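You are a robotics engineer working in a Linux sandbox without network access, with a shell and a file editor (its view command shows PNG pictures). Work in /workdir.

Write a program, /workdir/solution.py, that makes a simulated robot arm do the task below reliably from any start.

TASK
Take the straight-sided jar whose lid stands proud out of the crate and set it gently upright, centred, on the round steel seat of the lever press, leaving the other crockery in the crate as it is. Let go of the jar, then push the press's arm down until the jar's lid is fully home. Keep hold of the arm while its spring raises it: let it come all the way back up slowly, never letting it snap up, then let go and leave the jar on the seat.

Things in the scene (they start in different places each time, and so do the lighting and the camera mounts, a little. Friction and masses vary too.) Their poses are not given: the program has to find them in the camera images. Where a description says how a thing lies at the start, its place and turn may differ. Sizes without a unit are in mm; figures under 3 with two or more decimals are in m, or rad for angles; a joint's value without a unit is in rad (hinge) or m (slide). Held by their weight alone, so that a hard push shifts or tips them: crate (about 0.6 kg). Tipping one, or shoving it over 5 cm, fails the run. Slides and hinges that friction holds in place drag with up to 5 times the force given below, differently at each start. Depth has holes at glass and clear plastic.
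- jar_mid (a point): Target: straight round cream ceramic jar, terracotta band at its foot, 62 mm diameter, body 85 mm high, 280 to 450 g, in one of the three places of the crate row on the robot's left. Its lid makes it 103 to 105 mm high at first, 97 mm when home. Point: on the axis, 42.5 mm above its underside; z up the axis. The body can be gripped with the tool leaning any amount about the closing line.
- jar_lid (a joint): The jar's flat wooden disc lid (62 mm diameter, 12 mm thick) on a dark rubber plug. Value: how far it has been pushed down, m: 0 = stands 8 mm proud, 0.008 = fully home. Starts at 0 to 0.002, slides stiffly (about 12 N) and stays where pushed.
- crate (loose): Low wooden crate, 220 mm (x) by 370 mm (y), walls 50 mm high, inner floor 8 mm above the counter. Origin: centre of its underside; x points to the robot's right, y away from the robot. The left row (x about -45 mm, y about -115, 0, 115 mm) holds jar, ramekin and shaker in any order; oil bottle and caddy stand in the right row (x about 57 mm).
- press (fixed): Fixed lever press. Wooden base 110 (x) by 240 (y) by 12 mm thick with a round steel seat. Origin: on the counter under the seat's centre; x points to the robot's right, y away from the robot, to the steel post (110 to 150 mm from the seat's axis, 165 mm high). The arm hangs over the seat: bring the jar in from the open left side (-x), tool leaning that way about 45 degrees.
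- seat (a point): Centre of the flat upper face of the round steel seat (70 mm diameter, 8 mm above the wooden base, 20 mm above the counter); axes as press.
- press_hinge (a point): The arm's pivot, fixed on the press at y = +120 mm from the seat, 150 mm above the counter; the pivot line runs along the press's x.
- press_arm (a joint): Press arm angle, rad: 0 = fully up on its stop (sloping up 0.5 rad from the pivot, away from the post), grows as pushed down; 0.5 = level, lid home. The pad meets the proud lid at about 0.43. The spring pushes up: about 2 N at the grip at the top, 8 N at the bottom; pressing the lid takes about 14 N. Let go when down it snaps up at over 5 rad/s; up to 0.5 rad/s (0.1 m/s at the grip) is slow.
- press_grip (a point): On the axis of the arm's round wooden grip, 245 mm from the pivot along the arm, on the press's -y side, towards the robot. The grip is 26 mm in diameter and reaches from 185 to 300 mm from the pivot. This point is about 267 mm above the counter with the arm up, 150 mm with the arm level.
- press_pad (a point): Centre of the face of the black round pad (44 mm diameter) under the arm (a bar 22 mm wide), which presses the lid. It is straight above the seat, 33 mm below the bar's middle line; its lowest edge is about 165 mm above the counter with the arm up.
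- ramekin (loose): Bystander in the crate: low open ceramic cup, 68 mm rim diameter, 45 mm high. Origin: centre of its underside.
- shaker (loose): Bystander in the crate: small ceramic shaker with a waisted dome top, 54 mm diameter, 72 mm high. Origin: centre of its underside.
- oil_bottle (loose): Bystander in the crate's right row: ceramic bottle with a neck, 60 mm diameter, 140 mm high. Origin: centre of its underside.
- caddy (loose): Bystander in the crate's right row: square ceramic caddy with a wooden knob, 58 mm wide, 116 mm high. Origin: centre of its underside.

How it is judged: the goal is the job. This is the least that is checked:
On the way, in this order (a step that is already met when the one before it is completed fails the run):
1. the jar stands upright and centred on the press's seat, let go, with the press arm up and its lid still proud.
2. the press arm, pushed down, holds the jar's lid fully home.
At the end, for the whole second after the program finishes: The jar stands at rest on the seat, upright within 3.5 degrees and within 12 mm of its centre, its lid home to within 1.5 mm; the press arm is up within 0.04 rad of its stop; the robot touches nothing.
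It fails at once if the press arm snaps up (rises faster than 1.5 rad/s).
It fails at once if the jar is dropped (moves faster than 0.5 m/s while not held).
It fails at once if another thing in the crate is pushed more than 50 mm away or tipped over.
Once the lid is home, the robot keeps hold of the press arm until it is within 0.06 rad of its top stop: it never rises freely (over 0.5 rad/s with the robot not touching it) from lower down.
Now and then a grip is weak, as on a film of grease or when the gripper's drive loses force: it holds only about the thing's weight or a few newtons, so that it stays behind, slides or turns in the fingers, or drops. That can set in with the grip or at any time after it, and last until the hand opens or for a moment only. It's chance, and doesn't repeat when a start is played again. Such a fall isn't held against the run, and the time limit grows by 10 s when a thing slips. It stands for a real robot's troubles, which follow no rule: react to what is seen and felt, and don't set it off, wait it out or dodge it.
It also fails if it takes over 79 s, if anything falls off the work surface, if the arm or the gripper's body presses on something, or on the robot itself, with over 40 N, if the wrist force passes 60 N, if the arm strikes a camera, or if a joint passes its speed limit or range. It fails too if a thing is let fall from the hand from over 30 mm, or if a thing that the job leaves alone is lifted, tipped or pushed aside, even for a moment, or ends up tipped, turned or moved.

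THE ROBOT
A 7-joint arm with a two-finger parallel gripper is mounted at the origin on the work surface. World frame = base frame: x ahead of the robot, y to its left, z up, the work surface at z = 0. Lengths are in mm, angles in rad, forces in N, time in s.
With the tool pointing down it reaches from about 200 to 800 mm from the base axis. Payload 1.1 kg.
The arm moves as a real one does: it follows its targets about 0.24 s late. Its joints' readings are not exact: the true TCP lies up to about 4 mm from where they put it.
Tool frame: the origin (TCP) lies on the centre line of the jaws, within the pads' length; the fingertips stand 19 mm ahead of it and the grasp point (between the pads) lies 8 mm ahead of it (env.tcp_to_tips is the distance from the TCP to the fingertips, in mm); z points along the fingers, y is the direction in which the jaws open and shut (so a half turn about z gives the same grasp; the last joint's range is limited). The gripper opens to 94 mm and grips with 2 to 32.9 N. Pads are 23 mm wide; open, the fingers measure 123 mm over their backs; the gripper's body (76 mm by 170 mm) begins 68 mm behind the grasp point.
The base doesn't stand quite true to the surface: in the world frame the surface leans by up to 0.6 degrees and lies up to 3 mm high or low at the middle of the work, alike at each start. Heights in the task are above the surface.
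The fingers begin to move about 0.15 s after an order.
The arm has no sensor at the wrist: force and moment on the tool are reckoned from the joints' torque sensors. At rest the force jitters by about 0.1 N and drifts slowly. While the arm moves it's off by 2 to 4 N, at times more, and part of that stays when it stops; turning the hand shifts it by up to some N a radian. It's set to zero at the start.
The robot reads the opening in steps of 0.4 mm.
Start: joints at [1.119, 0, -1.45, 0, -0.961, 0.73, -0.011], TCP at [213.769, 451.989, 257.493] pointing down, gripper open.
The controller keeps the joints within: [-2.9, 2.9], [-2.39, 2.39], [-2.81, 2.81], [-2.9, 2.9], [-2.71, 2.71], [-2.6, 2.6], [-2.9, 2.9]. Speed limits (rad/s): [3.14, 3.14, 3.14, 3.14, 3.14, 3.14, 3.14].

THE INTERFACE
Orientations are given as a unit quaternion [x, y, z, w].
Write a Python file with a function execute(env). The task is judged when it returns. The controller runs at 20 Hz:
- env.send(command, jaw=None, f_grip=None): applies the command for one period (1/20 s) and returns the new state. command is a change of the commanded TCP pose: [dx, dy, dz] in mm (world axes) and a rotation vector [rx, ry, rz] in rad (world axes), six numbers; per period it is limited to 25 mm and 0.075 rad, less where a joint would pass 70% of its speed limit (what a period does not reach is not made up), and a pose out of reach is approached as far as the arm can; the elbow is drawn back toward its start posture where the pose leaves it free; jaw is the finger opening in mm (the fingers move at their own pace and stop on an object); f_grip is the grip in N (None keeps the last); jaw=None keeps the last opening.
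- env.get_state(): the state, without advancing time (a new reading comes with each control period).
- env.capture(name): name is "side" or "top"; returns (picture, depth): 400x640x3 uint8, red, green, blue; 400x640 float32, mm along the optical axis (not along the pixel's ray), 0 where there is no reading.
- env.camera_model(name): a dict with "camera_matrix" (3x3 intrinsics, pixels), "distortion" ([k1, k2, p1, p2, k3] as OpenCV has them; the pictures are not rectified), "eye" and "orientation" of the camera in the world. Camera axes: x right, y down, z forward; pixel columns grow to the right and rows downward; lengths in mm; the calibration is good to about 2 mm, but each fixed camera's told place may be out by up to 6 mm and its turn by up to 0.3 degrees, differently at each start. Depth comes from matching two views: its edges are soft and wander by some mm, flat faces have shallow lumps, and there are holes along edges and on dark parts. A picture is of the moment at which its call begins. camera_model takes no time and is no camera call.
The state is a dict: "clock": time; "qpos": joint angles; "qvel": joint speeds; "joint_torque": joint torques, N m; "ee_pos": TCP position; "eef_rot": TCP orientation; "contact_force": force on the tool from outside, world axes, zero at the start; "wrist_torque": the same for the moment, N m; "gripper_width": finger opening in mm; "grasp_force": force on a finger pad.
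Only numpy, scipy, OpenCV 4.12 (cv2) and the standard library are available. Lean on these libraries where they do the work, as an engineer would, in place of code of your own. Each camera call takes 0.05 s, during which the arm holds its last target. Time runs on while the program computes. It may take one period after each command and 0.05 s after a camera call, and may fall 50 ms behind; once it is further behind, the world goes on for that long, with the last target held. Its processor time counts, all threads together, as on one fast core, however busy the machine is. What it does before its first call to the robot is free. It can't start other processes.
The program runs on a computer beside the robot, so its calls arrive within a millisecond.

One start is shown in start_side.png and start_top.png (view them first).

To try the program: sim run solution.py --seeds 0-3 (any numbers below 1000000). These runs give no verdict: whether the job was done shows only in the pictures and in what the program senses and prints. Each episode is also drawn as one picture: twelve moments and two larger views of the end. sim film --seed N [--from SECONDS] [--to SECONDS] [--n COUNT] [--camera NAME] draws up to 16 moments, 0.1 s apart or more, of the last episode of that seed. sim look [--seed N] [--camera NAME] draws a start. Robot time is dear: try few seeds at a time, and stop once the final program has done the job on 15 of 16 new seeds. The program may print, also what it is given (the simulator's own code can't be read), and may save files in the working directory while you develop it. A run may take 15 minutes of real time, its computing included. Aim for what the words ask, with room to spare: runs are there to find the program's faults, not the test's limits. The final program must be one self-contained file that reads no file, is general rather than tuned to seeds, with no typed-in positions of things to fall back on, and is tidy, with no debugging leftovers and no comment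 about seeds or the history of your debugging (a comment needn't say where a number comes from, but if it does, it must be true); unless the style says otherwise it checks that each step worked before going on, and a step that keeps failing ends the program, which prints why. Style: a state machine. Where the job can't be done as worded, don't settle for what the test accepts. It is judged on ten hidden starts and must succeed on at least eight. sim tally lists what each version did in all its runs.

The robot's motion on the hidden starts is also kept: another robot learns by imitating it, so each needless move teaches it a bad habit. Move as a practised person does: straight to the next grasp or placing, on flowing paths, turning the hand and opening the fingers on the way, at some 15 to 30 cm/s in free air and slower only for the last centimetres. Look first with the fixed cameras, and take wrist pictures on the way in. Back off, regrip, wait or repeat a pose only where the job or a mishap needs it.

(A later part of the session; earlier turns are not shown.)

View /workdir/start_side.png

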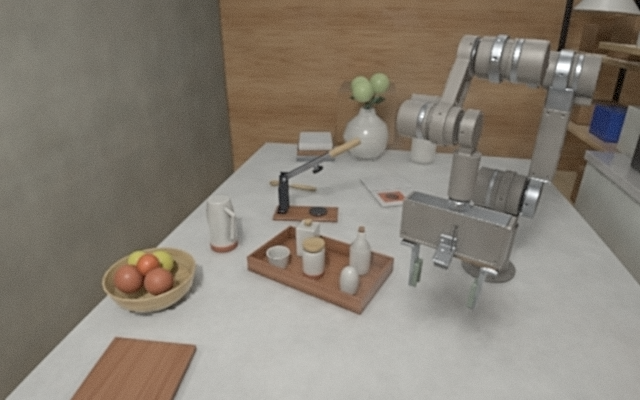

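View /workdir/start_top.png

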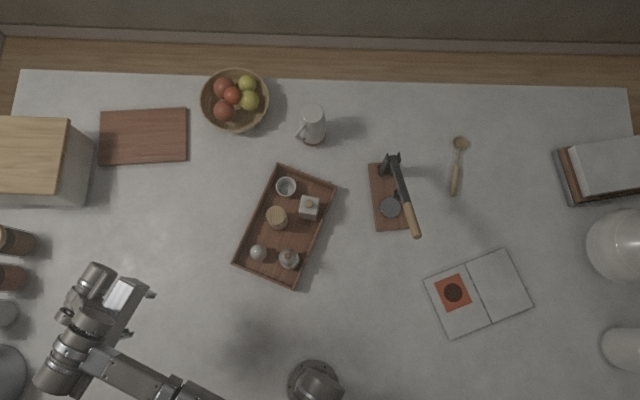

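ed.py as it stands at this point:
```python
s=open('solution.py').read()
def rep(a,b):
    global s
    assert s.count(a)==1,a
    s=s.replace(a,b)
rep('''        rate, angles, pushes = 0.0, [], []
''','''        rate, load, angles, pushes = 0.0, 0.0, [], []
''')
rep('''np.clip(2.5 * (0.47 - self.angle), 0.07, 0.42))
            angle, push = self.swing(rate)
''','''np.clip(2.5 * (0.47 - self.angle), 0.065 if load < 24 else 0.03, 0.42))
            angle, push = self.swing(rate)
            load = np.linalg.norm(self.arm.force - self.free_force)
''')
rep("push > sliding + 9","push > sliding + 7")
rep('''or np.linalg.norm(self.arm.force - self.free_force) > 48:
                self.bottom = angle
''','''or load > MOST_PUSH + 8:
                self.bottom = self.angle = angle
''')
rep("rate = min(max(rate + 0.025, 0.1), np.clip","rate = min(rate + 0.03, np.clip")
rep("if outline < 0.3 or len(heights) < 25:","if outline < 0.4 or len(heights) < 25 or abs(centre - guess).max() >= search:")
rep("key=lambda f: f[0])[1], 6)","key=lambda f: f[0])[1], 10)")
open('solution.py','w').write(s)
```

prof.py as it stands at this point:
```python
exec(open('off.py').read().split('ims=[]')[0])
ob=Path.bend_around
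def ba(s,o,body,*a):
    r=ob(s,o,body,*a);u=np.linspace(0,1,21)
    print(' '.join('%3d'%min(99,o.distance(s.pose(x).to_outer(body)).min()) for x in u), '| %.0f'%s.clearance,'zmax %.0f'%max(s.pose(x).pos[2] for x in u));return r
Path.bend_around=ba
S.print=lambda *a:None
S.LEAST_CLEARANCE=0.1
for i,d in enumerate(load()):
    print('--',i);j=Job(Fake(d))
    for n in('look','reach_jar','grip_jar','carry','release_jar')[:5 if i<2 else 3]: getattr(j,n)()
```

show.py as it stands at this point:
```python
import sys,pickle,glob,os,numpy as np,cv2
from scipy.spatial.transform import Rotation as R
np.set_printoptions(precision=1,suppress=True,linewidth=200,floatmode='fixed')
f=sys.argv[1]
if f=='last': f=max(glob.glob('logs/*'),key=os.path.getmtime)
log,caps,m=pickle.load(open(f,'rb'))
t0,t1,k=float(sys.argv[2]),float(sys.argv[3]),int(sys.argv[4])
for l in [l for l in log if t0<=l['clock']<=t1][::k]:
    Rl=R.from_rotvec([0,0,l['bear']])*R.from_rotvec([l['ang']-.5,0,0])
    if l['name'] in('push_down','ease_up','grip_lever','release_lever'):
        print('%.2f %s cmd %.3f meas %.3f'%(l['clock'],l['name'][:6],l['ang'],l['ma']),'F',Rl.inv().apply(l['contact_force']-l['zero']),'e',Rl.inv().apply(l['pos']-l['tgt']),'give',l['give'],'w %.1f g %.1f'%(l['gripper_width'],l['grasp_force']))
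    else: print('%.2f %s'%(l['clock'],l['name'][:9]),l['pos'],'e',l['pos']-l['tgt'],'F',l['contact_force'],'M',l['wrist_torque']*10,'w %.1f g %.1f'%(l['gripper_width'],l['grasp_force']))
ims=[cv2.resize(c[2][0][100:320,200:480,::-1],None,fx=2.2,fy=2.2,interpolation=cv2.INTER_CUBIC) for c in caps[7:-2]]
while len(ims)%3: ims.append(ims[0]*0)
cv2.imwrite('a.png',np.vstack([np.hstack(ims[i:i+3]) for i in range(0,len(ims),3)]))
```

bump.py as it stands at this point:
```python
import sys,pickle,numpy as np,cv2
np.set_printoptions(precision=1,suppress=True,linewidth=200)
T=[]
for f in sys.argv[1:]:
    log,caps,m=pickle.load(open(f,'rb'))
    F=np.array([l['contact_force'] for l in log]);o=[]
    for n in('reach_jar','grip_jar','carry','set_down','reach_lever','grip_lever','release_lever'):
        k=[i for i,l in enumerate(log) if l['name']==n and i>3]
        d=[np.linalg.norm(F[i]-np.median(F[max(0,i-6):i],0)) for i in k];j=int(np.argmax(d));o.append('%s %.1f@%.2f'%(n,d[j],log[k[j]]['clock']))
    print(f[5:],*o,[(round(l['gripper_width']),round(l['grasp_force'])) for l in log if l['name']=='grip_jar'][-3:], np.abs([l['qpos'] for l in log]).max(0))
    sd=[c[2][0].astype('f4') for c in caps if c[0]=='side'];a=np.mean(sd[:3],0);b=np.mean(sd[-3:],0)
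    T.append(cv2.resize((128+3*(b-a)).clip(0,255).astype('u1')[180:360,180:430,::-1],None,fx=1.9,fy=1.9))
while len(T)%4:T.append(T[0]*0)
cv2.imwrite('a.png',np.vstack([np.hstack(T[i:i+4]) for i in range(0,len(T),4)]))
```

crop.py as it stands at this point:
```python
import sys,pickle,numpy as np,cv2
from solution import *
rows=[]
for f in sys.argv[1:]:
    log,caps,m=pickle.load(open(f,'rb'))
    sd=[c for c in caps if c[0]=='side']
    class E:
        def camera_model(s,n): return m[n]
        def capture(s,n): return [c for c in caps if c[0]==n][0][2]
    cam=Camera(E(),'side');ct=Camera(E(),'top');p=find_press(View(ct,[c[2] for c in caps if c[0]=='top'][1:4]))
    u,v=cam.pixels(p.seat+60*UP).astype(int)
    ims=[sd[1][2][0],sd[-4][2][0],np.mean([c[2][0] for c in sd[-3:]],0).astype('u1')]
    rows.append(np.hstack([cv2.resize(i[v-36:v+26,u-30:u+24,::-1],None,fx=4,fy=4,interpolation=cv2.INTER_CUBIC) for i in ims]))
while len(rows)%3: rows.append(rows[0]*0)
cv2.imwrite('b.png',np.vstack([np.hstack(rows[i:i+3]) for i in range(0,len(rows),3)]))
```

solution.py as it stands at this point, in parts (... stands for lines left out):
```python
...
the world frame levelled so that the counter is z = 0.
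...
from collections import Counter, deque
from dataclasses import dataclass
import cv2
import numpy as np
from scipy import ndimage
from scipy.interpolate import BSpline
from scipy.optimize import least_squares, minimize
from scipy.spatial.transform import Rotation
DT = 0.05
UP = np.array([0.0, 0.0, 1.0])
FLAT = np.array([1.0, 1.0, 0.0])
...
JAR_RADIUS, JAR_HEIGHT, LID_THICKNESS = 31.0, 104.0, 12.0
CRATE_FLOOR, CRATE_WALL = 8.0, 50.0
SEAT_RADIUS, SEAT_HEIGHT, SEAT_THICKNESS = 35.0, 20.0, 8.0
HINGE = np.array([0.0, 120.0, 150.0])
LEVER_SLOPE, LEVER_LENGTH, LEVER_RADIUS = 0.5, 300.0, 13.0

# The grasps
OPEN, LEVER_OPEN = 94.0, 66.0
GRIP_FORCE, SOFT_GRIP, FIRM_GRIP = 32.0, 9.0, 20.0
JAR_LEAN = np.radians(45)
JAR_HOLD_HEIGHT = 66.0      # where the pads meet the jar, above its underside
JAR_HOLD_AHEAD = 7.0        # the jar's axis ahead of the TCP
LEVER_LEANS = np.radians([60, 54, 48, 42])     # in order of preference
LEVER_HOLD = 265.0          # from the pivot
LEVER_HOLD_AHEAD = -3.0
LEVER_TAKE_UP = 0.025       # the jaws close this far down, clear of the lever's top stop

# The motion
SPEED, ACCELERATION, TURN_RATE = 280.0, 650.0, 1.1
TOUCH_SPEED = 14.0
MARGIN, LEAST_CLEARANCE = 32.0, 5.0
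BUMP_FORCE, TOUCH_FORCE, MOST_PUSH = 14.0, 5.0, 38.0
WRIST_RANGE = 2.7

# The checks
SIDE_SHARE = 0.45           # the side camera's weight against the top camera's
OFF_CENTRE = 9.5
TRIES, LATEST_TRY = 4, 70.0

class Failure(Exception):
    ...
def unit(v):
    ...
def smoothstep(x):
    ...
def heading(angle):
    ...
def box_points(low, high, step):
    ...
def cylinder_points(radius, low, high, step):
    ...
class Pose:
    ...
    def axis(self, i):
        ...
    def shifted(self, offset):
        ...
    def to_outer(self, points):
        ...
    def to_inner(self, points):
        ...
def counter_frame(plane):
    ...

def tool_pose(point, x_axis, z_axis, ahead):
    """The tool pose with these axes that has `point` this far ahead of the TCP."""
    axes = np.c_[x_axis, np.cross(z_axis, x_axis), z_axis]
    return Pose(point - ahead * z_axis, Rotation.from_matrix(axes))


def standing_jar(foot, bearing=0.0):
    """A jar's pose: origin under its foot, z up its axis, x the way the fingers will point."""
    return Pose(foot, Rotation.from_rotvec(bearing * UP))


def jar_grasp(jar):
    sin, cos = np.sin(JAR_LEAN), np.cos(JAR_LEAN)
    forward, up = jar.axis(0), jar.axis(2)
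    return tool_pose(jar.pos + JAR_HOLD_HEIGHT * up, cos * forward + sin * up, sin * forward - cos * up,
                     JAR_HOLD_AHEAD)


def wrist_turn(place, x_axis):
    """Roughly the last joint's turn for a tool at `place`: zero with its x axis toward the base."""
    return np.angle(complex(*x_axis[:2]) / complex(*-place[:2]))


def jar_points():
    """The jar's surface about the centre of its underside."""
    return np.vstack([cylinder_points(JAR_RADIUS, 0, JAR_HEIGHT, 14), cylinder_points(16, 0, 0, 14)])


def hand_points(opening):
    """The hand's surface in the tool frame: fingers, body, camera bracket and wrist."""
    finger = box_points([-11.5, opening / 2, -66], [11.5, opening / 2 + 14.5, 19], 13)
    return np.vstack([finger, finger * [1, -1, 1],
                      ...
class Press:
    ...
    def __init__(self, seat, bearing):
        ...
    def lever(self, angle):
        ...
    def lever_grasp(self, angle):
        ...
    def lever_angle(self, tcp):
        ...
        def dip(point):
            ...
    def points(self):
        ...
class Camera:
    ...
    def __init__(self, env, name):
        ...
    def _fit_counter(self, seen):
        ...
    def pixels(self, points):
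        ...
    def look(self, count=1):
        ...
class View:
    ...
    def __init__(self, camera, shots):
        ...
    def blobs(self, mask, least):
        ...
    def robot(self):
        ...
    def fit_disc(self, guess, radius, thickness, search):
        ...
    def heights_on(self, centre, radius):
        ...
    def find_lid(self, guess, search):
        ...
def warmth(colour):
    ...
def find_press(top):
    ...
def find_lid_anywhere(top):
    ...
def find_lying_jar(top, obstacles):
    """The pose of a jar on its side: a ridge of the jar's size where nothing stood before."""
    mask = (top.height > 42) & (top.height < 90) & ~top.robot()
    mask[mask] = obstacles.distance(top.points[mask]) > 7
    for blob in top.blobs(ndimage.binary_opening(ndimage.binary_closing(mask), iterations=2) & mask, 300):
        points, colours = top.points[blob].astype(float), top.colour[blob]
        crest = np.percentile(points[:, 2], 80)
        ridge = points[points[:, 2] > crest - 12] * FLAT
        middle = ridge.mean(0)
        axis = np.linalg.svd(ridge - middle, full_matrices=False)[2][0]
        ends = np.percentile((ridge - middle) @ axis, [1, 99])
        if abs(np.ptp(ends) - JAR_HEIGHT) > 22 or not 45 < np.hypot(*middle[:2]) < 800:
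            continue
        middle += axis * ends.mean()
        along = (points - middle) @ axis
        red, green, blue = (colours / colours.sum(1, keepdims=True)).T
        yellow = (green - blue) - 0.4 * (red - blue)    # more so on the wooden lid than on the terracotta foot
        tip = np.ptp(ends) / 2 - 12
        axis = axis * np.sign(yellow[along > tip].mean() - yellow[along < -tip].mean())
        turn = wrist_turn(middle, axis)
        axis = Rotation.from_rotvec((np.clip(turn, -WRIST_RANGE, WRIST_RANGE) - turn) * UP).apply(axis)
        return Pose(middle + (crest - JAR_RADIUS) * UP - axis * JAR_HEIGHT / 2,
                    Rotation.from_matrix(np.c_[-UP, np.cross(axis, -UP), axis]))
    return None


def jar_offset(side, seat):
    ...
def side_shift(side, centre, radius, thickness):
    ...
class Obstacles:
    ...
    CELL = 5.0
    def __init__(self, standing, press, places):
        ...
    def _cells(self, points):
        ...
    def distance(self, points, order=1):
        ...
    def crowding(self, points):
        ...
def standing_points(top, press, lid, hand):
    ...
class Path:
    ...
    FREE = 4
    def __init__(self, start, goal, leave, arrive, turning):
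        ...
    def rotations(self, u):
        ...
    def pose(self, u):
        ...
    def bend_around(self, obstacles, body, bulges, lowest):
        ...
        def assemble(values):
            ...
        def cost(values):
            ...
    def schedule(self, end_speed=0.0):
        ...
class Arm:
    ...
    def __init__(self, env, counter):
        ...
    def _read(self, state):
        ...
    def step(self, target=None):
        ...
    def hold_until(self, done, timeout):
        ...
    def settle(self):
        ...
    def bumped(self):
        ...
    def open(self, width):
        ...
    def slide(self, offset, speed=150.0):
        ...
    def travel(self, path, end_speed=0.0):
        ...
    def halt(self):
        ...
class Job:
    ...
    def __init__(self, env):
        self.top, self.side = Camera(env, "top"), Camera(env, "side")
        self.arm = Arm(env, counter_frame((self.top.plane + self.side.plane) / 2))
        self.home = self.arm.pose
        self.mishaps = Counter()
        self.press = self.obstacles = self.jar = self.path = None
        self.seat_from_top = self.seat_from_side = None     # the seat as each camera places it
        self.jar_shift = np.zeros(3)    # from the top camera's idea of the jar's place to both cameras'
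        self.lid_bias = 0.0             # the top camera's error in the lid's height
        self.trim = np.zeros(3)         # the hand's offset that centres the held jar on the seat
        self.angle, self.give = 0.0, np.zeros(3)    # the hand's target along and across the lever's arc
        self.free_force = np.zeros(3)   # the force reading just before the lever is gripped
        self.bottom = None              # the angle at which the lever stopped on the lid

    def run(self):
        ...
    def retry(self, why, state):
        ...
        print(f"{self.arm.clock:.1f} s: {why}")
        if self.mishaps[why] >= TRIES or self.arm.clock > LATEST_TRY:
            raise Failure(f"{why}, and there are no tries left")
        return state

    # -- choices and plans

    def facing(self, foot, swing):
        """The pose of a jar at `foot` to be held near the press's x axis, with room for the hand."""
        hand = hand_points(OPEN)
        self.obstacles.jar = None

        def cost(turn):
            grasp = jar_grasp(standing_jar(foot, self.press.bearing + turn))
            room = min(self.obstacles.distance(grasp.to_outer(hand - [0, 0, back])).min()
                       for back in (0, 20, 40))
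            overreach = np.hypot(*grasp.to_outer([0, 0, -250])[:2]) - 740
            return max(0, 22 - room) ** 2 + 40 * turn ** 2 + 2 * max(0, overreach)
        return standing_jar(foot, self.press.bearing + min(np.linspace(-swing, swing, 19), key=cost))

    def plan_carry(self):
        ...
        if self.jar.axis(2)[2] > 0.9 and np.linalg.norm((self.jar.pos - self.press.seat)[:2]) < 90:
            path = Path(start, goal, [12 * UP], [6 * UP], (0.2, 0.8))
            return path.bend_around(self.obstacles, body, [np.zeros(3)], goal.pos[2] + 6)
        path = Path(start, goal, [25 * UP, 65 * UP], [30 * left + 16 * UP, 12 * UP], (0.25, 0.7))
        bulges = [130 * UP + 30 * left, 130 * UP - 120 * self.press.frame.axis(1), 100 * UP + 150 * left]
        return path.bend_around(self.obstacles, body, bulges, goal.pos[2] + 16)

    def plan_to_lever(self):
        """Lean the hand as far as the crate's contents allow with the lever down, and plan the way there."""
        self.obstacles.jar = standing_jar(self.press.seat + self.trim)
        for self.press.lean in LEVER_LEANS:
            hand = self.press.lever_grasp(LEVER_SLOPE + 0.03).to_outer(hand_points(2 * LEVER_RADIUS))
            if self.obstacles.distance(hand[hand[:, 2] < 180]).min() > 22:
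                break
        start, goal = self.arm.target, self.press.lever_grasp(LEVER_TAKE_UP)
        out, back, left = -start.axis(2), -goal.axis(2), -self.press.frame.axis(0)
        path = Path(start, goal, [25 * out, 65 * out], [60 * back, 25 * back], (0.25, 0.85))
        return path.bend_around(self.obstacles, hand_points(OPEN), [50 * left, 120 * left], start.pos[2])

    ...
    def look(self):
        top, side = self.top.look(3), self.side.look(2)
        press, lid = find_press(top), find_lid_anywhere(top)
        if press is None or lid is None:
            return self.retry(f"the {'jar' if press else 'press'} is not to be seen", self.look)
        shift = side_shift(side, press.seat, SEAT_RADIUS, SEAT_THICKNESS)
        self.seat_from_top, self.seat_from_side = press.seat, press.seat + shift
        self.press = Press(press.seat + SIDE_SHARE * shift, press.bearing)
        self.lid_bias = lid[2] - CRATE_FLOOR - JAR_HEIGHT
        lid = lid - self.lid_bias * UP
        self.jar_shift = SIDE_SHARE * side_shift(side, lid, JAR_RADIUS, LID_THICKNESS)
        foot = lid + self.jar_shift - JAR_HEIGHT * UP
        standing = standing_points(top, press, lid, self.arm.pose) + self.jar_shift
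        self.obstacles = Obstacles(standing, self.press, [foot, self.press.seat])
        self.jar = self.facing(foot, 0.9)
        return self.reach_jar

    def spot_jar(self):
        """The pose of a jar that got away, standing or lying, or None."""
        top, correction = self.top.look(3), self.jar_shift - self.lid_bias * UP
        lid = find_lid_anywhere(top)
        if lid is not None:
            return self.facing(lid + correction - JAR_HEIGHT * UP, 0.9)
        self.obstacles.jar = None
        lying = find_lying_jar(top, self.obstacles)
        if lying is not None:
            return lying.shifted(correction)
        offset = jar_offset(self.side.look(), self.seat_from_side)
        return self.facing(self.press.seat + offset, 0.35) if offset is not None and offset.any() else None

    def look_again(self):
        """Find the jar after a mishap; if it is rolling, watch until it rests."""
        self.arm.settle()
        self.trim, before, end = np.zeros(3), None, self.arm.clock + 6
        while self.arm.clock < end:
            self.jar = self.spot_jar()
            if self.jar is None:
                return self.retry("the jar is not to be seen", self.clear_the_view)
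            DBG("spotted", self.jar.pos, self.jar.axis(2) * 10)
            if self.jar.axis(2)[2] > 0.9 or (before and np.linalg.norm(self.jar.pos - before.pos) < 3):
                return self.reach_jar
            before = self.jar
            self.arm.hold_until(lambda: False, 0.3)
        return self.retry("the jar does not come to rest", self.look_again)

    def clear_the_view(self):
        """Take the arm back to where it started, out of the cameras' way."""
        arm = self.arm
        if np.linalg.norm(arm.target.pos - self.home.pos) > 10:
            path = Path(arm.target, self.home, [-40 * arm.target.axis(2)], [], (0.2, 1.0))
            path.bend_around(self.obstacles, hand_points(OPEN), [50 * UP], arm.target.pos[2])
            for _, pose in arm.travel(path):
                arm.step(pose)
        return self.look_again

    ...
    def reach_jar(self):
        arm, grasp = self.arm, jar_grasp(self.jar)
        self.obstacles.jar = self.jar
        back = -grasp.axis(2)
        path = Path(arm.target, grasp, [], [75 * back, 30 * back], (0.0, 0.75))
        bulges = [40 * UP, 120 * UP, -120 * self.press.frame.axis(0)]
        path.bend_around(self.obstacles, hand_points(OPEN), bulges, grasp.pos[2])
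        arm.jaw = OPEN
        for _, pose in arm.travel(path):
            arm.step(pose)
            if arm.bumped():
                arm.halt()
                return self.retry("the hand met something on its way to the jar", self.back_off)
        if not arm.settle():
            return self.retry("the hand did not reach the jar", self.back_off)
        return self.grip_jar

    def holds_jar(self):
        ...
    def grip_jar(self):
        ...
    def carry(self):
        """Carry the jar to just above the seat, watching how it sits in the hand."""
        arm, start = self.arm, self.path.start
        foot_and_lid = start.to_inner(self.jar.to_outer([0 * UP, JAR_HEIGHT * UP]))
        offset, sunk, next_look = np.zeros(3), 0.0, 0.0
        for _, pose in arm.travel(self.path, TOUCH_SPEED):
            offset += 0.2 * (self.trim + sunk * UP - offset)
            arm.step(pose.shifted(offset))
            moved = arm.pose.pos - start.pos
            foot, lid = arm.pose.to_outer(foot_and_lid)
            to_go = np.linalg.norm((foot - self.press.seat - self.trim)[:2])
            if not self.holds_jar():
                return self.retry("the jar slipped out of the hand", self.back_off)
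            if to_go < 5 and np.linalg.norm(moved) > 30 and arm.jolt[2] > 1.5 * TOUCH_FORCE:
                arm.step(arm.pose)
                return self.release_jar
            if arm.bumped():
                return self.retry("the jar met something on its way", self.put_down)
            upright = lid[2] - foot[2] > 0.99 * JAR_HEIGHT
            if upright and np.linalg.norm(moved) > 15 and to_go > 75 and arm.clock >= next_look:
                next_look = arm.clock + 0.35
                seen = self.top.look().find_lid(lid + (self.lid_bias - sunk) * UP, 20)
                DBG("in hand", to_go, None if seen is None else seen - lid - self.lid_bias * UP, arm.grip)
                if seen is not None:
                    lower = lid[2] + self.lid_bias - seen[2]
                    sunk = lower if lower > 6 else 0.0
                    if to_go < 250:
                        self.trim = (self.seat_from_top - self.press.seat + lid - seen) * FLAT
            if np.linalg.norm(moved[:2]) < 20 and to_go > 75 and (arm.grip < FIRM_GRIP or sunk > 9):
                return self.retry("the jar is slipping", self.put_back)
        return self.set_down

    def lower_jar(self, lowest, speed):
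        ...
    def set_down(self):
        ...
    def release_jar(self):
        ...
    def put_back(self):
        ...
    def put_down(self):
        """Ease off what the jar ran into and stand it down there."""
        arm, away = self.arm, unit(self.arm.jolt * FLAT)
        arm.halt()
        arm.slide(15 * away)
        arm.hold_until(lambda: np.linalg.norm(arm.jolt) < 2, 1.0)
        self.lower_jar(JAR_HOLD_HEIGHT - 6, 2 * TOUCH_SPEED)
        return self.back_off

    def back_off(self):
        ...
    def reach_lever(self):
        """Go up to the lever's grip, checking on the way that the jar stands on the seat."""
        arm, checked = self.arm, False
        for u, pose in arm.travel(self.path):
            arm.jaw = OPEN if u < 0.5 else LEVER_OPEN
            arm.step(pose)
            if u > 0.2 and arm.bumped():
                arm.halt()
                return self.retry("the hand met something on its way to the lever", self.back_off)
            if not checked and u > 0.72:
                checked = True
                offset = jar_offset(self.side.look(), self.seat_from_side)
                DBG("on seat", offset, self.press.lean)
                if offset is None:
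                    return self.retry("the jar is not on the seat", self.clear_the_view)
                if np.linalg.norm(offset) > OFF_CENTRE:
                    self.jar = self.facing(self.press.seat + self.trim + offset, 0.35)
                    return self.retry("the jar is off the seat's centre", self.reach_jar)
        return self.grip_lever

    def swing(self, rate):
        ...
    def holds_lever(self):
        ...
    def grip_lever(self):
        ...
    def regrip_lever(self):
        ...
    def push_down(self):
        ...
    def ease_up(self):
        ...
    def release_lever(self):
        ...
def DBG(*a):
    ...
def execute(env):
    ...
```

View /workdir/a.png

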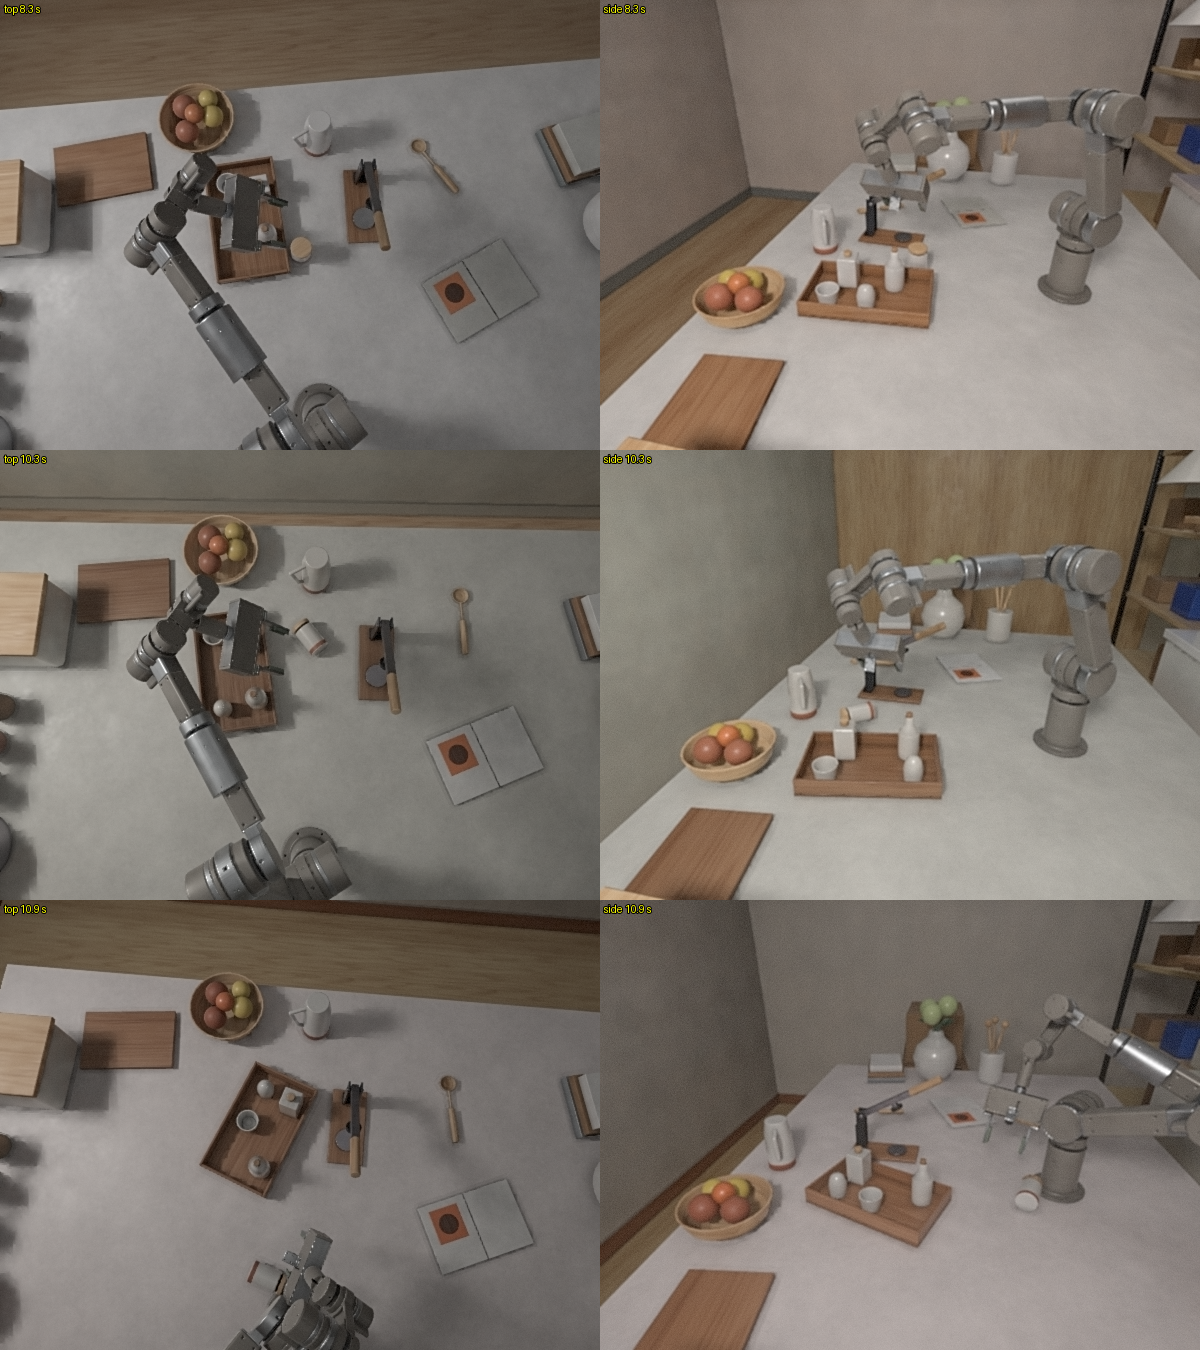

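```bash
cd /workdir; cat > rec.py <<'E'
import sys,pickle
exec(open('off.py').read().split('ims=[]')[0])
np.set_printoptions(linewidth=220)
class F2(Fake):
    def __init__(s,f):
        s.log,s.caps,s.m=pickle.load(open(f,'rb'));s.st=dict(s.log[0]);s.tr=[];s.k=0
    def camera_model(s,n): return s.m[n]
    def capture(s,n): s.k+=1;return s.caps[s.k-1][2]
def setup(f):
    e=F2(f);j=Job(e);j.look();j.obstacles.jar=None
    return e,j
E
ls -t logs | head -3; python3 - <<'E'
exec(open('rec.py').read())
import glob,os
for f in sorted(glob.glob('logs/*'),key=os.path.getmtime)[-3:]:
    e,j=setup(f);t=[c for c in e.caps if c[0]=='top' and c[1]>6]
    for k in (0,len(t)-4):
        v=View(j.top,[c[2] for c in t[k:k+3]]);p=find_lying_jar(v,j.obstacles)
        if p is None: continue
        a=np.arange(-8,114,4.);at=j.top.pixels(p.pos+a[:,None,None]*p.axis(2)+29*UP+np.arange(-9,10,3)[None,:,None]*p.axis(1))
        c=cv2.remap(v.colour,at,None,cv2.INTER_LINEAR).mean(1);print(f,p.pos,p.axis(2));print(c.mean(1).astype(int));print((1000*(c[:,0]-c[:,1])/c.sum(1)).astype(int));print((1000*(c[:,1]-c[:,2])/c.sum(1)).astype(int))
E
```

```text
2907770796.pkl
2903618578.pkl
2864570807.pkl
logs/2907770796.pkl [600.3 -17.1  28.7] [0.8 0.6 0. ]
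[ 68  79  89 106 100  89  94 129 144 144 144 144 144 145 146 146 146 147 147 146 146 147 150 150 112  55 100 126 128 130 131]
[11 15 25 37 60 81 72 40 22 13  9  8  8  8  8  8  8  8  8  8  8  7  8 10 19 58 43 37 33 25 16]
[25 23 23 24 30 38 34 22 17 16 15 15 14 15 15 15 14 14 14 14 14 14 14 16 27 72 50 44 40 33 25]
logs/2907770796.pkl [606.9 -23.8  28.4] [0.8 0.6 0. ]
[ 75  86  95 111  97  90 100 134 143 143 143 143 142 143 144 144 144 145 146 146 145 147 150 148  96  58 116 131 131 131 132]
[11 16 27 40 66 82 67 36 21 13  9  8  8  8  7  8  8  8  7  7  7  7  8 11 25 59 38 35 31 22 14]
[23 22 23 24 33 38 33 21 17 16 15 14 14 15 15 15 14 14 14 14 14 14 14 17 33 73 46 43 38 30 23]
```

```bash
cd /workdir; cat > ed.py <<'E'
s=open('solution.py').read()
def rep(a,b,n=1):
    global s
    assert s.count(a)==n,(a,s.count(a))
    s=s.replace(a,b)
def between(a,b,new):
    global s
    i=s.index(a); j=s.index(b,i); s=s[:i]+new+s[j:]
rep("JAR_LEAN = np.radians(45)\n","JAR_LEAN = np.radians(45)\nFALLEN_JAR_LEANS = np.radians([45, 55, 65])\n")
rep("WRIST_RANGE = 2.7","WRIST_RANGE, REACH = 2.7, (270.0, 740.0)")
between("def standing_jar(","def wrist_turn",'''def standing_jar(foot, bearing=0.0):
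    """A jar's pose: origin under its foot, z up its axis, x the way the fingers will point."""
    return Pose(foot, Rotation.from_rotvec(bearing * UP))


@dataclass
class JarGrasp:
    jar: Pose
    lean: float     # of the tool from the jar's axis

    def tool(self):
        sin, cos = np.sin(self.lean), np.cos(self.lean)
        forward, up = self.jar.axis(0), self.jar.axis(2)
        return tool_pose(self.jar.pos + JAR_HOLD_HEIGHT * up, cos * forward + sin * up,
                         sin * forward - cos * up, JAR_HOLD_AHEAD)

    def is_upright(self):
        return self.jar.axis(2)[2] > 0.9


''')
rep(" or not 45 < np.hypot(*middle[:2]) < 800:",":")
between("    def facing(","    def plan_to_lever",'''    def best_grasp(self, grasps, penalties):
        """The grasp that leaves the hand most room, less its penalty, among those within reach."""
        hand = hand_points(OPEN)
        self.obstacles.jar = None

        def cost(grasp):
            tool = grasp.tool()
            wrist = np.hypot(*tool.to_outer([0, 0, -250])[:2])
            if min(wrist, np.hypot(*tool.pos[:2])) < REACH[0] or wrist > REACH[1] + 40 \\
                    or abs(wrist_turn(tool.pos, tool.axis(0))) > WRIST_RANGE + 0.1:
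                return np.inf
            room = min(self.obstacles.distance(tool.to_outer(hand - [0, 0, back])).min() for back in (0, 20, 40))
            return max(0, 22 - room) ** 2 + 1000 * (room < LEAST_CLEARANCE + 1) + 2 * max(0, wrist - REACH[1])
        costs = np.array([cost(grasp) for grasp in grasps]) + penalties
        if np.isinf(costs.min()):
            raise Failure("the jar is out of reach")
        return grasps[costs.argmin()]

    def upright_grasp(self, foot, swing, lean=JAR_LEAN):
        """The grasp of a jar standing at `foot`, pointing within `swing` of the press's x axis."""
        turns = np.arange(-swing, swing + 0.05, 0.1)
        return self.best_grasp([JarGrasp(standing_jar(foot, self.press.bearing + turn), lean) for turn in turns],
                               40 * turns ** 2)

    def plan_carry(self):
        start, jar = self.arm.target, self.grasp.jar
        seated = self.upright_grasp(self.press.seat + 5 * UP, 0.4, self.grasp.lean)
        goal, left = seated.tool(), -seated.jar.axis(0)
        body = np.vstack([hand_points(2 * JAR_RADIUS), start.to_inner(jar.to_outer(jar_points()))])
        if self.grasp.is_upright() and np.linalg.norm((jar.pos - self.press.seat)[:2]) < 90:
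            path = Path(start, goal, [12 * UP], [6 * UP], (0.2, 0.8))
            return path.bend_around(self.obstacles, body, [np.zeros(3)], goal.pos[2] + 6)
        path = Path(start, goal, [25 * UP, 65 * UP], [30 * left + 16 * UP, 12 * UP], (0.25, 0.7))
        bulges = [130 * UP + 30 * left, 130 * UP - 120 * self.press.frame.axis(1), 150 * UP + 150 * left]
        return path.bend_around(self.obstacles, body, bulges, goal.pos[2] + 16)

''')
rep("self.obstacles = self.jar = self.path","self.obstacles = self.grasp = self.path")
rep("self.jar = self.facing(foot, 0.9)","self.grasp = self.upright_grasp(foot, 0.9)")
between("    def spot_jar","    def clear_the_view",'''    def spot_jar(self):
        """The grasp for a jar that got away, standing or lying; None if it is not to be seen."""
        top, correction = self.top.look(3), self.jar_shift - self.lid_bias * UP
        lid = find_lid_anywhere(top)
        if lid is not None:
            return self.upright_grasp(lid + correction - JAR_HEIGHT * UP, 3.1)
        self.obstacles.jar = None
        lying = find_lying_jar(top, self.obstacles)
        if lying is not None:
            return self.best_grasp([JarGrasp(lying.shifted(correction), lean) for lean in FALLEN_JAR_LEANS],
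                                   100 * FALLEN_JAR_LEANS)
        offset = jar_offset(self.side.look(), self.seat_from_side)
        return self.upright_grasp(self.press.seat + offset, 0.4) if offset is not None and offset.any() else None

    def look_again(self):
        """Find the jar after a mishap; if it is rolling, watch until it rests."""
        self.arm.settle()
        self.trim, before, end = np.zeros(3), np.inf, self.arm.clock + 6
        while self.arm.clock < end:
            self.grasp = self.spot_jar()
            if self.grasp is None:
                return self.retry("the jar is not to be seen", self.clear_the_view)
            DBG("spotted", self.grasp.jar.pos, self.grasp.jar.axis(2) * 10, self.grasp.jar.axis(0) * 10, self.grasp.lean)
            if self.grasp.is_upright() or np.linalg.norm(self.grasp.jar.pos - before) < 4:
                return self.reach_jar
            before = self.grasp.jar.pos
            self.arm.hold_until(lambda: False, 0.3)
        return self.retry("the jar does not come to rest", self.look_again)

''')
rep('''jar_grasp(self.jar)
        self.obstacles.jar = self.jar
''','''self.grasp.tool()
        self.obstacles.jar = self.grasp.jar
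''')
rep("self.jar.to_outer([0 * UP","self.grasp.jar.to_outer([0 * UP")
rep("self.jar = self.facing(self.press.seat + self.trim + offset, 0.35)","self.grasp = self.upright_grasp(self.press.seat + self.trim + offset, 0.4)")
rep("bulges = [40 * UP, 120 * UP, -120 * self.press.frame.axis(0)]","bulges = [40 * UP, 150 * UP, -120 * self.press.frame.axis(0)]")
open('solution.py','w').write(s)
E
python3 ed.py; python3 prof.py | grep -o "|.*" | tr '\n' ' '; python3 - <<'E'
exec(open('rec.py').read())
ob=Path.bend_around
def ba(s,o,body,*a):
    r=ob(s,o,body,*a);u=np.linspace(0,1,21)
    print(' '.join('%3d'%min(99,o.distance(s.pose(x).to_outer(body)).min()) for x in u), '| %.0f'%s.clearance,s.spin);return r
Path.bend_around=ba
print()
for f in('logs/2903618578.pkl','logs/2907770796.pkl'):
    e,j=setup(f);e.k=[i for i,c in enumerate(e.caps) if c[1]>6][0]
    if '7770' in f: e.k=len(e.caps)-10
    j.arm._read(e.log[-1]);j.arm.target=j.arm.pose;e.st=dict(e.log[-1])
    try: j.look_again();j.reach_jar();j.grip_jar()
    except Failure as x: print(x)
E
```

```text
| 12 zmax 259 | 16 zmax 224 | 17 zmax 290 | 16 zmax 258 | 17 zmax 190 | 25 zmax 290 | 12 zmax 260 | 19 zmax 209 | 16 zmax 257 | 21 zmax 158 | 15 zmax 258 | 19 zmax 190 | 12 zmax 263 | 16 zmax 174 | 16 zmax 255 | 20 zmax 158 | 13 zmax 261 | 18 zmax 211 | 16 zmax 256 | 21 zmax 174 | 16 zmax 260 | 21 zmax 178 | 13 zmax 257 | 18 zmax 211 | 16 zmax 258 | 21 zmax 165 
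spotted [476.3  12.2  -2.4] [ 0.  0. 10.] [ 6. -8.  0.] 0.785
 99  99  99  97  92  88  83  79  75  71  67  60  52  45  37  26  18  13  11   6   1 | 2 [0. 0. 0.]
there is no clear path (the best leaves 2 mm)
spotted [604.  -24.9  29. ] [8.  5.9 0. ] [  0.   0. -10.] 1.134
spotted [606.9 -25.1  28.8] [8. 6. 0.] [  0.   0. -10.] 1.134
 99  99  99  99  94  76  68  69  81  87  78  69  61  47  40  35  32  26  19  16  16 | 16 [-0.  -0.  -3.8]
 28  37  44  52  61  71  81  83  74  51  23  41  61  51  38  27  25  26  27  32  39 | 24 [0.  0.  4.4]
```

```bash
cd /workdir; cat > ed.py <<'E'
s=open('solution.py').read()
def rep(a,b,n=1):
    global s
    assert s.count(a)==n,(a,s.count(a))
    s=s.replace(a,b)
def between(a,b,new):
    global s
    i=s.index(a); j=s.index(b,i); s=s[:i]+new+s[j:]
rep('''    lean: float     # of the tool from the jar's axis
''','''    lean: float = JAR_LEAN      # of the tool from the jar's axis
    height: float = JAR_HOLD_HEIGHT
''')
rep("self.jar.pos + JAR_HOLD_HEIGHT * up","self.jar.pos + self.height * up")
between("    def upright_grasp","    def plan_carry",'''    def upright_grasp(self, foot, swing, **hold):
        """The grasp of a jar standing at `foot`, pointing within `swing` of the press's x axis."""
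        turns = np.arange(-swing, swing + 0.05, 0.1)
        grasps = [JarGrasp(standing_jar(foot, self.press.bearing + turn), **hold) for turn in turns]
        return self.best_grasp(grasps, 40 * turns ** 2)

''')
rep("5 * UP, 0.4, self.grasp.lean)","5 * UP, 0.4, lean=self.grasp.lean, height=self.grasp.height)")
rep('''            return self.upright_grasp(lid + correction - JAR_HEIGHT * UP, 3.1)
''','''            foot = lid + correction - JAR_HEIGHT * UP
            grasps = [self.upright_grasp(foot, 3.1, height=JAR_HOLD_HEIGHT + higher) for higher in (0, 11)]
            return self.best_grasp(grasps, [0, 100])
''')
rep("self.lower_jar(JAR_HOLD_HEIGHT - 6,","self.lower_jar(self.grasp.height,")
rep('''                return self.retry("the jar met something on its way", self.put_down)''','''                return self.retry("the jar met something on its way", self.put_down)''')
open('solution.py','w').write(s)
E
python3 ed.py
mk(){ cat solution.py shim.py - > devrun.py <<E
_f=[0]
def FAULT(n,j,w,f):
    if (_f[0]==0 and n=='carry' and $1) or _f[0]>0: _f[0]+=1
    return (74,f) if 0<_f[0]<=4 else (w,f)
E
}; mk "np.linalg.norm((j.arm.pose.pos-j.path.start.pos)[:2])>125"; sim run devrun.py --seeds 2-3 | grep -v "in hand"
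```

```text
seed 2: ran (24.6 s, 0.45 s of it while the program computed)
  peaks (forces smoothed over 0.04 s; joint_speed as a share of its limit): {'wrist_N': 24.35, 'joint_speed': 0.34}
  printed:
    5.1 s: the jar slipped out of the hand
    spotted [476.3  13.7  -2.3] [ 0.  0. 10.] [ 6. -8.  0.] 0.785
    touch [ 2.5 -0.4 -0.7] [-4.7 -3.8  0. ]
    on seat [8. 2. 0.] 1.047
    bottom True 0.488 5.612 11.802 20.284
    top -0.0 -4.311 0.488
    23.0 s: the lid is home and the lever is up
    /workdir/logs/3009607848.pkl
seed 3: ran (34.18 s, 0.28 s of it while the program computed)
  peaks (forces smoothed over 0.04 s; joint_speed as a share of its limit): {'wrist_N': 22.98, 'joint_speed': 0.44}
  printed:
    4.9 s: the jar slipped out of the hand
    spotted [600.3 -18.4  29.1] [8. 6. 0.] [  0.   0. -10.] 1.134
    spotted [610.  -30.1  28.7] [8.1 5.8 0. ] [  0.   0. -10.] 1.134
    spotted [614.2 -34.   29.4] [8.3 5.6 0. ] [  0.   0. -10.] 1.134
    spotted [607.5 -27.2  28.7] [8.  5.9 0. ] [  0.   0. -10.] 1.134
    spotted [601.3 -22.1  28.8] [8.2 5.7 0. ] [  0.   0. -10.] 1.134
    spotted [604.  -24.9  29. ] [8.  5.9 0. ] [  0.   0. -10.] 1.134
    13.7 s: the jar is slipping
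    touch [-1.3 -1.4 -6. ] [-1.9  4.7 -0. ]
    on seat [-1.9  2.4  0. ] 1.047
    bottom True 0.514 5.981 11.125 19.965
    top 0.012 -2.126 0.502
    32.6 s: the lid is home and the lever is up
    /workdir/logs/3014266881.pkl
seed 2 drawn, picture: /workdir/pics/film_29_2.png
seed 3 drawn, picture: /workdir/pics/film_29_3.png
2 run
```

View /workdir/pics/film_29_3.png

```bash
cd /workdir; python3 show.py logs/3014266881.pkl 13 22.5 4 | cut -c1-140; python3 bump.py logs/3009607848.pkl logs/3014266881.pkl; python3 crop.py logs/3009607848.pkl logs/3014266881.pkl logs/2863854550.pkl; sim tally | tail -3
```

View /workdir/b.png

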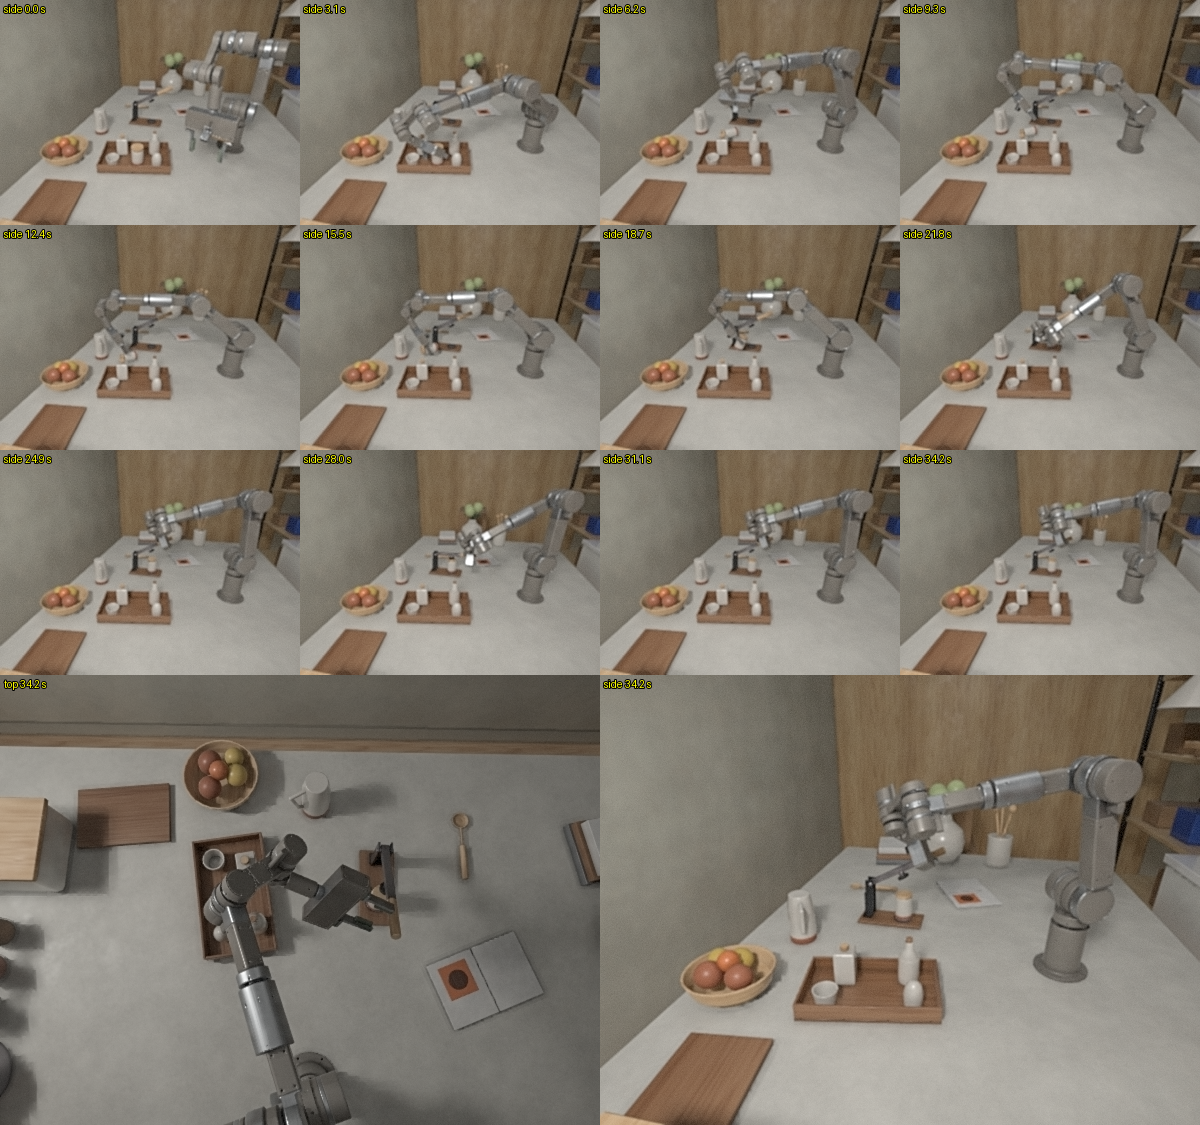

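```text
13.03 reach_jar [661.9  18.5  41.5] e [2.5 2.3 6.1] F [-1.5 -0.8 -1.2] M [ 1.1 -0.9 -0.1] w 94.1 g 0.0
13.23 grip_jar [660.3  16.9  37.7] e [0.9 0.7 2.3] F [-1.4 -1.5 -0.6] M [ 0.6 -1.0 -0.2] w 94.1 g 0.0
13.43 grip_jar [659.9  16.6  36.7] e [0.5 0.4 1.3] F [-1.3 -1.1 -1.0] M [ 0.9 -0.9 -0.1] w 71.8 g 0.0
13.63 carry [659.9  16.7  36.5] e [ 0.5  0.5 -1.6] F [-0.8 -0.7 -0.5] M [ 0.8 -1.0 -0.1] w 61.4 g 31.8
13.83 put_back [660.2  16.7  38.0] e [0.7 0.5 3.5] F [-1.4 -1.3 -2.1] M [ 1.3 -1.4 -0.3] w 61.4 g 14.2
14.03 put_back [660.1  16.7  38.6] e [0.6 0.5 0.6] F [-0.9 -1.0 -2.7] M [ 1.4 -2.6  0.2] w 61.4 g 14.2
14.23 put_back [659.5  16.6  38.8] e [0.1 0.5 1.5] F [-1.3 -0.5 -1.5] M [ 1.2 -0.8 -0.1] w 90.4 g 0.0
14.43 grip_jar [659.9  16.7  38.8] e [0.5 0.5 3.5] F [-1.3 -1.3 -1.4] M [ 0.6 -0.9 -0.2] w 93.7 g 0.0
14.63 grip_jar [660.3  16.8  38.7] e [0.9 0.6 3.3] F [-2.8 -0.9 -1.8] M [ 1.0  0.4 -0.1] w 71.8 g 0.0
14.83 carry [660.0  16.7  38.3] e [0.6 0.6 0.2] F [-2.7 -0.3  0.6] M [ 0.4  1.7 -0.1] w 61.0 g 32.0
15.03 carry [659.9  16.7  38.3] e [  0.6   0.6 -17.2] F [-1.7 -0.7 -1.4] M [ 0.9 -1.4  0.4] w 61.0 g 32.0
15.23 carry [655.9  16.3  48.2] e [ -0.6   3.2 -43.5] F [-2.4 -2.1 -6.0] M [ 2.7 -3.7 -0.3] w 61.0 g 32.0
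15.43 carry [656.0  14.4  83.7] e [ 11.4  13.5 -26.4] F [-1.2 -2.7 -6.6] M [ 1.8 -3.7 -0.5] w 61.0 g 32.0
15.63 carry [649.9   4.1 109.7] e [11.5  9.8 -3.4] F [-0.0 -0.5 -3.5] M [ 3.2 -4.3  0.0] w 61.0 g 32.0
15.83 carry [641.3  -3.9 113.6] e [ 8.3  7.7 -1.2] F [-0.7 -1.8 -4.7] M [ 2.7 -3.8 -0.3] w 61.0 g 32.0
16.03 carry [635.6 -10.1 116.7] e [7.5 6.8 1.0] F [-1.6 -1.4 -7.0] M [ 3.0 -1.8 -0.2] w 61.0 g 32.0
16.23 carry [628.9 -18.1 119.1] e [4.8 3.4 2.9] F [-0.6 -1.7 -3.8] M [ 2.6 -1.3 -0.0] w 61.0 g 32.0
16.43 carry [623.5 -22.9 119.6] e [3.1 2.8 3.1] F [-1.0 -1.6 -5.0] M [ 2.0 -0.1 -0.2] w 61.0 g 32.0
16.63 carry [618.8 -27.0 119.4] e [1.9 2.8 2.7] F [-1.7 -1.3 -4.7] M [1.5 1.3 0.2] w 61.0 g 32.0
16.83 carry [614.6 -30.9 119.0] e [1.0 2.8 2.3] F [-0.3 -1.0 -6.2] M [-0.0  1.1 -0.0] w 61.0 g 32.0
17.03 carry [612.5 -35.1 118.7] e [2.2 2.6 2.0] F [ 0.7 -1.3 -5.1] M [-1.2 -0.2  0.1] w 61.0 g 32.0
17.23 carry [607.4 -39.1 120.2] e [0.3 2.5 3.6] F [ 1.3 -1.1 -5.7] M [-2.0 -0.6 -0.4] w 61.0 g 32.0
17.43 carry [604.5 -43.3 120.3] e [0.6 2.2 3.8] F [-0.3 -1.1 -6.2] M [-3.1 -0.8  0.3] w 61.0 g 32.0
17.63 carry [601.9 -47.5 120.4] e [1.0 2.0 4.1] F [ 0.6 -1.8 -5.2] M [-3.5 -2.2  0.4] w 61.0 g 32.0
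17.83 carry [599.7 -50.6 120.8] e [2.0 3.0 4.8] F [ 1.3  0.1 -5.6] M [-2.7 -4.3 -0.3] w 61.0 g 32.0
18.03 carry [596.4 -60.1 120.4] e [ 1.8 -2.4  4.6] F [-0.4 -2.6 -6.1] M [-3.8 -5.4  1.5] w 61.0 g 32.0
18.23 carry [593.4 -64.8 119.9] e [ 2.0 -2.7  4.4] F [ 1.5 -1.8 -4.8] M [-2.0 -6.5  0.8] w 61.0 g 32.0
18.43 carry [589.3 -69.2 119.4] e [ 1.3 -2.6  4.3] F [ 0.9 -2.3 -6.0] M [-0.9 -8.5  1.7] w 61.0 g 32.0
18.63 carry [585.1 -73.7 118.8] e [ 0.5 -2.3  4.2] F [ 1.0 -0.1 -6.0] M [ 1.8 -9.2  0.1] w 61.0 g 32.0
18.83 carry [584.8 -78.1 121.6] e [ 3.8 -1.6  7.4] F [ 1.6 -0.4 -4.8] M [ 3.5 -9.0  0.7] w 61.0 g 32.0
19.03 carry [578.9 -82.5 115.2] e [ 1.7 -0.3  1.6] F [ 0.5 -1.2 -5.1] M [ 5.8 -8.1  0.9] w 61.0 g 32.0
19.23 carry [575.8 -88.0 114.7] e [2.9 0.7 1.6] F [-0.7 -0.7 -5.2] M [ 8.0 -7.2 -0.0] w 61.0 g 32.0
19.43 carry [573.0 -94.2 114.1] e [5.1 2.5 1.7] F [ 0.2  0.1 -5.8] M [10.4 -5.8  0.1] w 61.0 g 32.0
19.68 carry [ 566.7 -104.2  114.0] e [5.1 2.1 2.4] F [ 1.0  0.8 -6.2] M [12.4 -3.3  0.5] w 61.0 g 32.0
19.88 carry [ 561.3 -112.4  113.6] e [11.6 13.8  3.2] F [ 0.9  1.2 -5.5] M [12.7 -1.5  0.6] w 61.0 g 32.0
20.13 carry [ 548.9 -130.6  112.4] e [15.4 38.7  4.1] F [-0.5 -0.6 -6.6] M [13.9 -0.6 -0.2] w 61.0 g 32.0
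20.33 carry [ 539.0 -158.5  110.7] e [ 7.8 28.3  8.3] F [-2.3 -0.0 -5.3] M [12.5 -0.4 -1.8] w 61.0 g 32.0
20.53 carry [ 533.2 -180.6  104.6] e [ 2.4  9.6 10.5] F [-0.4 -1.2 -5.9] M [13.2 -0.2 -0.4] w 61.0 g 32.0
20.73 set_down [ 532.8 -187.6  100.7] e [2.0 2.5 8.8] F [-1.3 -0.5 -4.5] M [12.0 -0.3 -0.9] w 61.0 g 32.0
20.93 set_down [ 531.7 -189.1   94.8] e [0.9 1.0 5.8] F [ 0.5 -0.5 -5.3] M [12.9 -0.2  0.3] w 61.0 g 32.0
21.13 set_down [ 530.9 -189.6   90.4] e [0.1 0.5 4.2] F [-0.6 -0.6 -5.2] M [12.8 -0.3 -0.4] w 61.0 g 32.0
21.33 set_down [ 530.1 -190.0   86.9] e [-0.7  0.1  3.5] F [-0.3 -1.0 -4.6] M [12.3 -0.3 -0.1] w 61.0 g 32.0
21.53 set_down [ 529.4 -190.3   83.6] e [-1.4 -0.2  3.0] F [ 0.3 -1.4 -4.9] M [12.6 -0.3  0.4] w 61.0 g 32.0
21.73 set_down [ 529.3 -191.2   83.1] e [-1.5 -1.1  5.2] F [-1.0 -0.1  1.8] M [ 3.7 -0.1 -1.4] w 61.0 g 32.0
21.93 release_j [ 530.0 -191.3   83.0] e [-0.8 -1.2 -0.0] F [-2.0 -1.4  3.0] M [ 0.6  0.5 -2.6] w 61.0 g 32.0
22.13 reach_lev [ 531.4 -190.8   82.3] e [ 0.6 -1.7 -1.2] F [-0.6 -1.1 -2.2] M [ 7.0 -0.3 -0.4] w 90.0 g 0.0
22.33 reach_lev [ 530.7 -191.2   83.8] e [ -0.2 -13.8  -5.2] F [-0.3 -0.6 -1.5] M [ 6.2 -0.2 -0.1] w 93.7 g 0.0
3009607848.pkl reach_jar 3.2@7.13 grip_jar 1.8@3.42 carry 7.5@9.58 set_down 11.4@12.28 reach_lever 3.8@12.63 grip_lever 5.2@15.93 release_lever 7.7@21.83 [(72, 0), (62, 0), (61, 32)] [1.1 1.  2.1 1.  1.1 1.5 1.4]
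3014266881.pkl reach_jar 2.8@2.28 grip_jar 2.6@14.73 carry 7.5@15.08 set_down 5.9@21.78 reach_lever 2.9@22.13 grip_lever 6.5@25.33 release_lever 8.3@31.43 [(72, 0), (62, 0), (61, 32)] [1.1 1.  2.1 1.1 1.1 1.5 2.6]
version 8, devrun.py: 3 runs, on seeds 2-4; peak wrist force 43 N, highest fall 84 mm, largest shift of a thing to be left alone 0 mm
version 9, devrun.py: 2 runs, on seeds 2-3; peak wrist force 24 N, highest fall 95 mm, largest shift of a thing to be left alone 0 mm
The program as it stands hasn't run.
```

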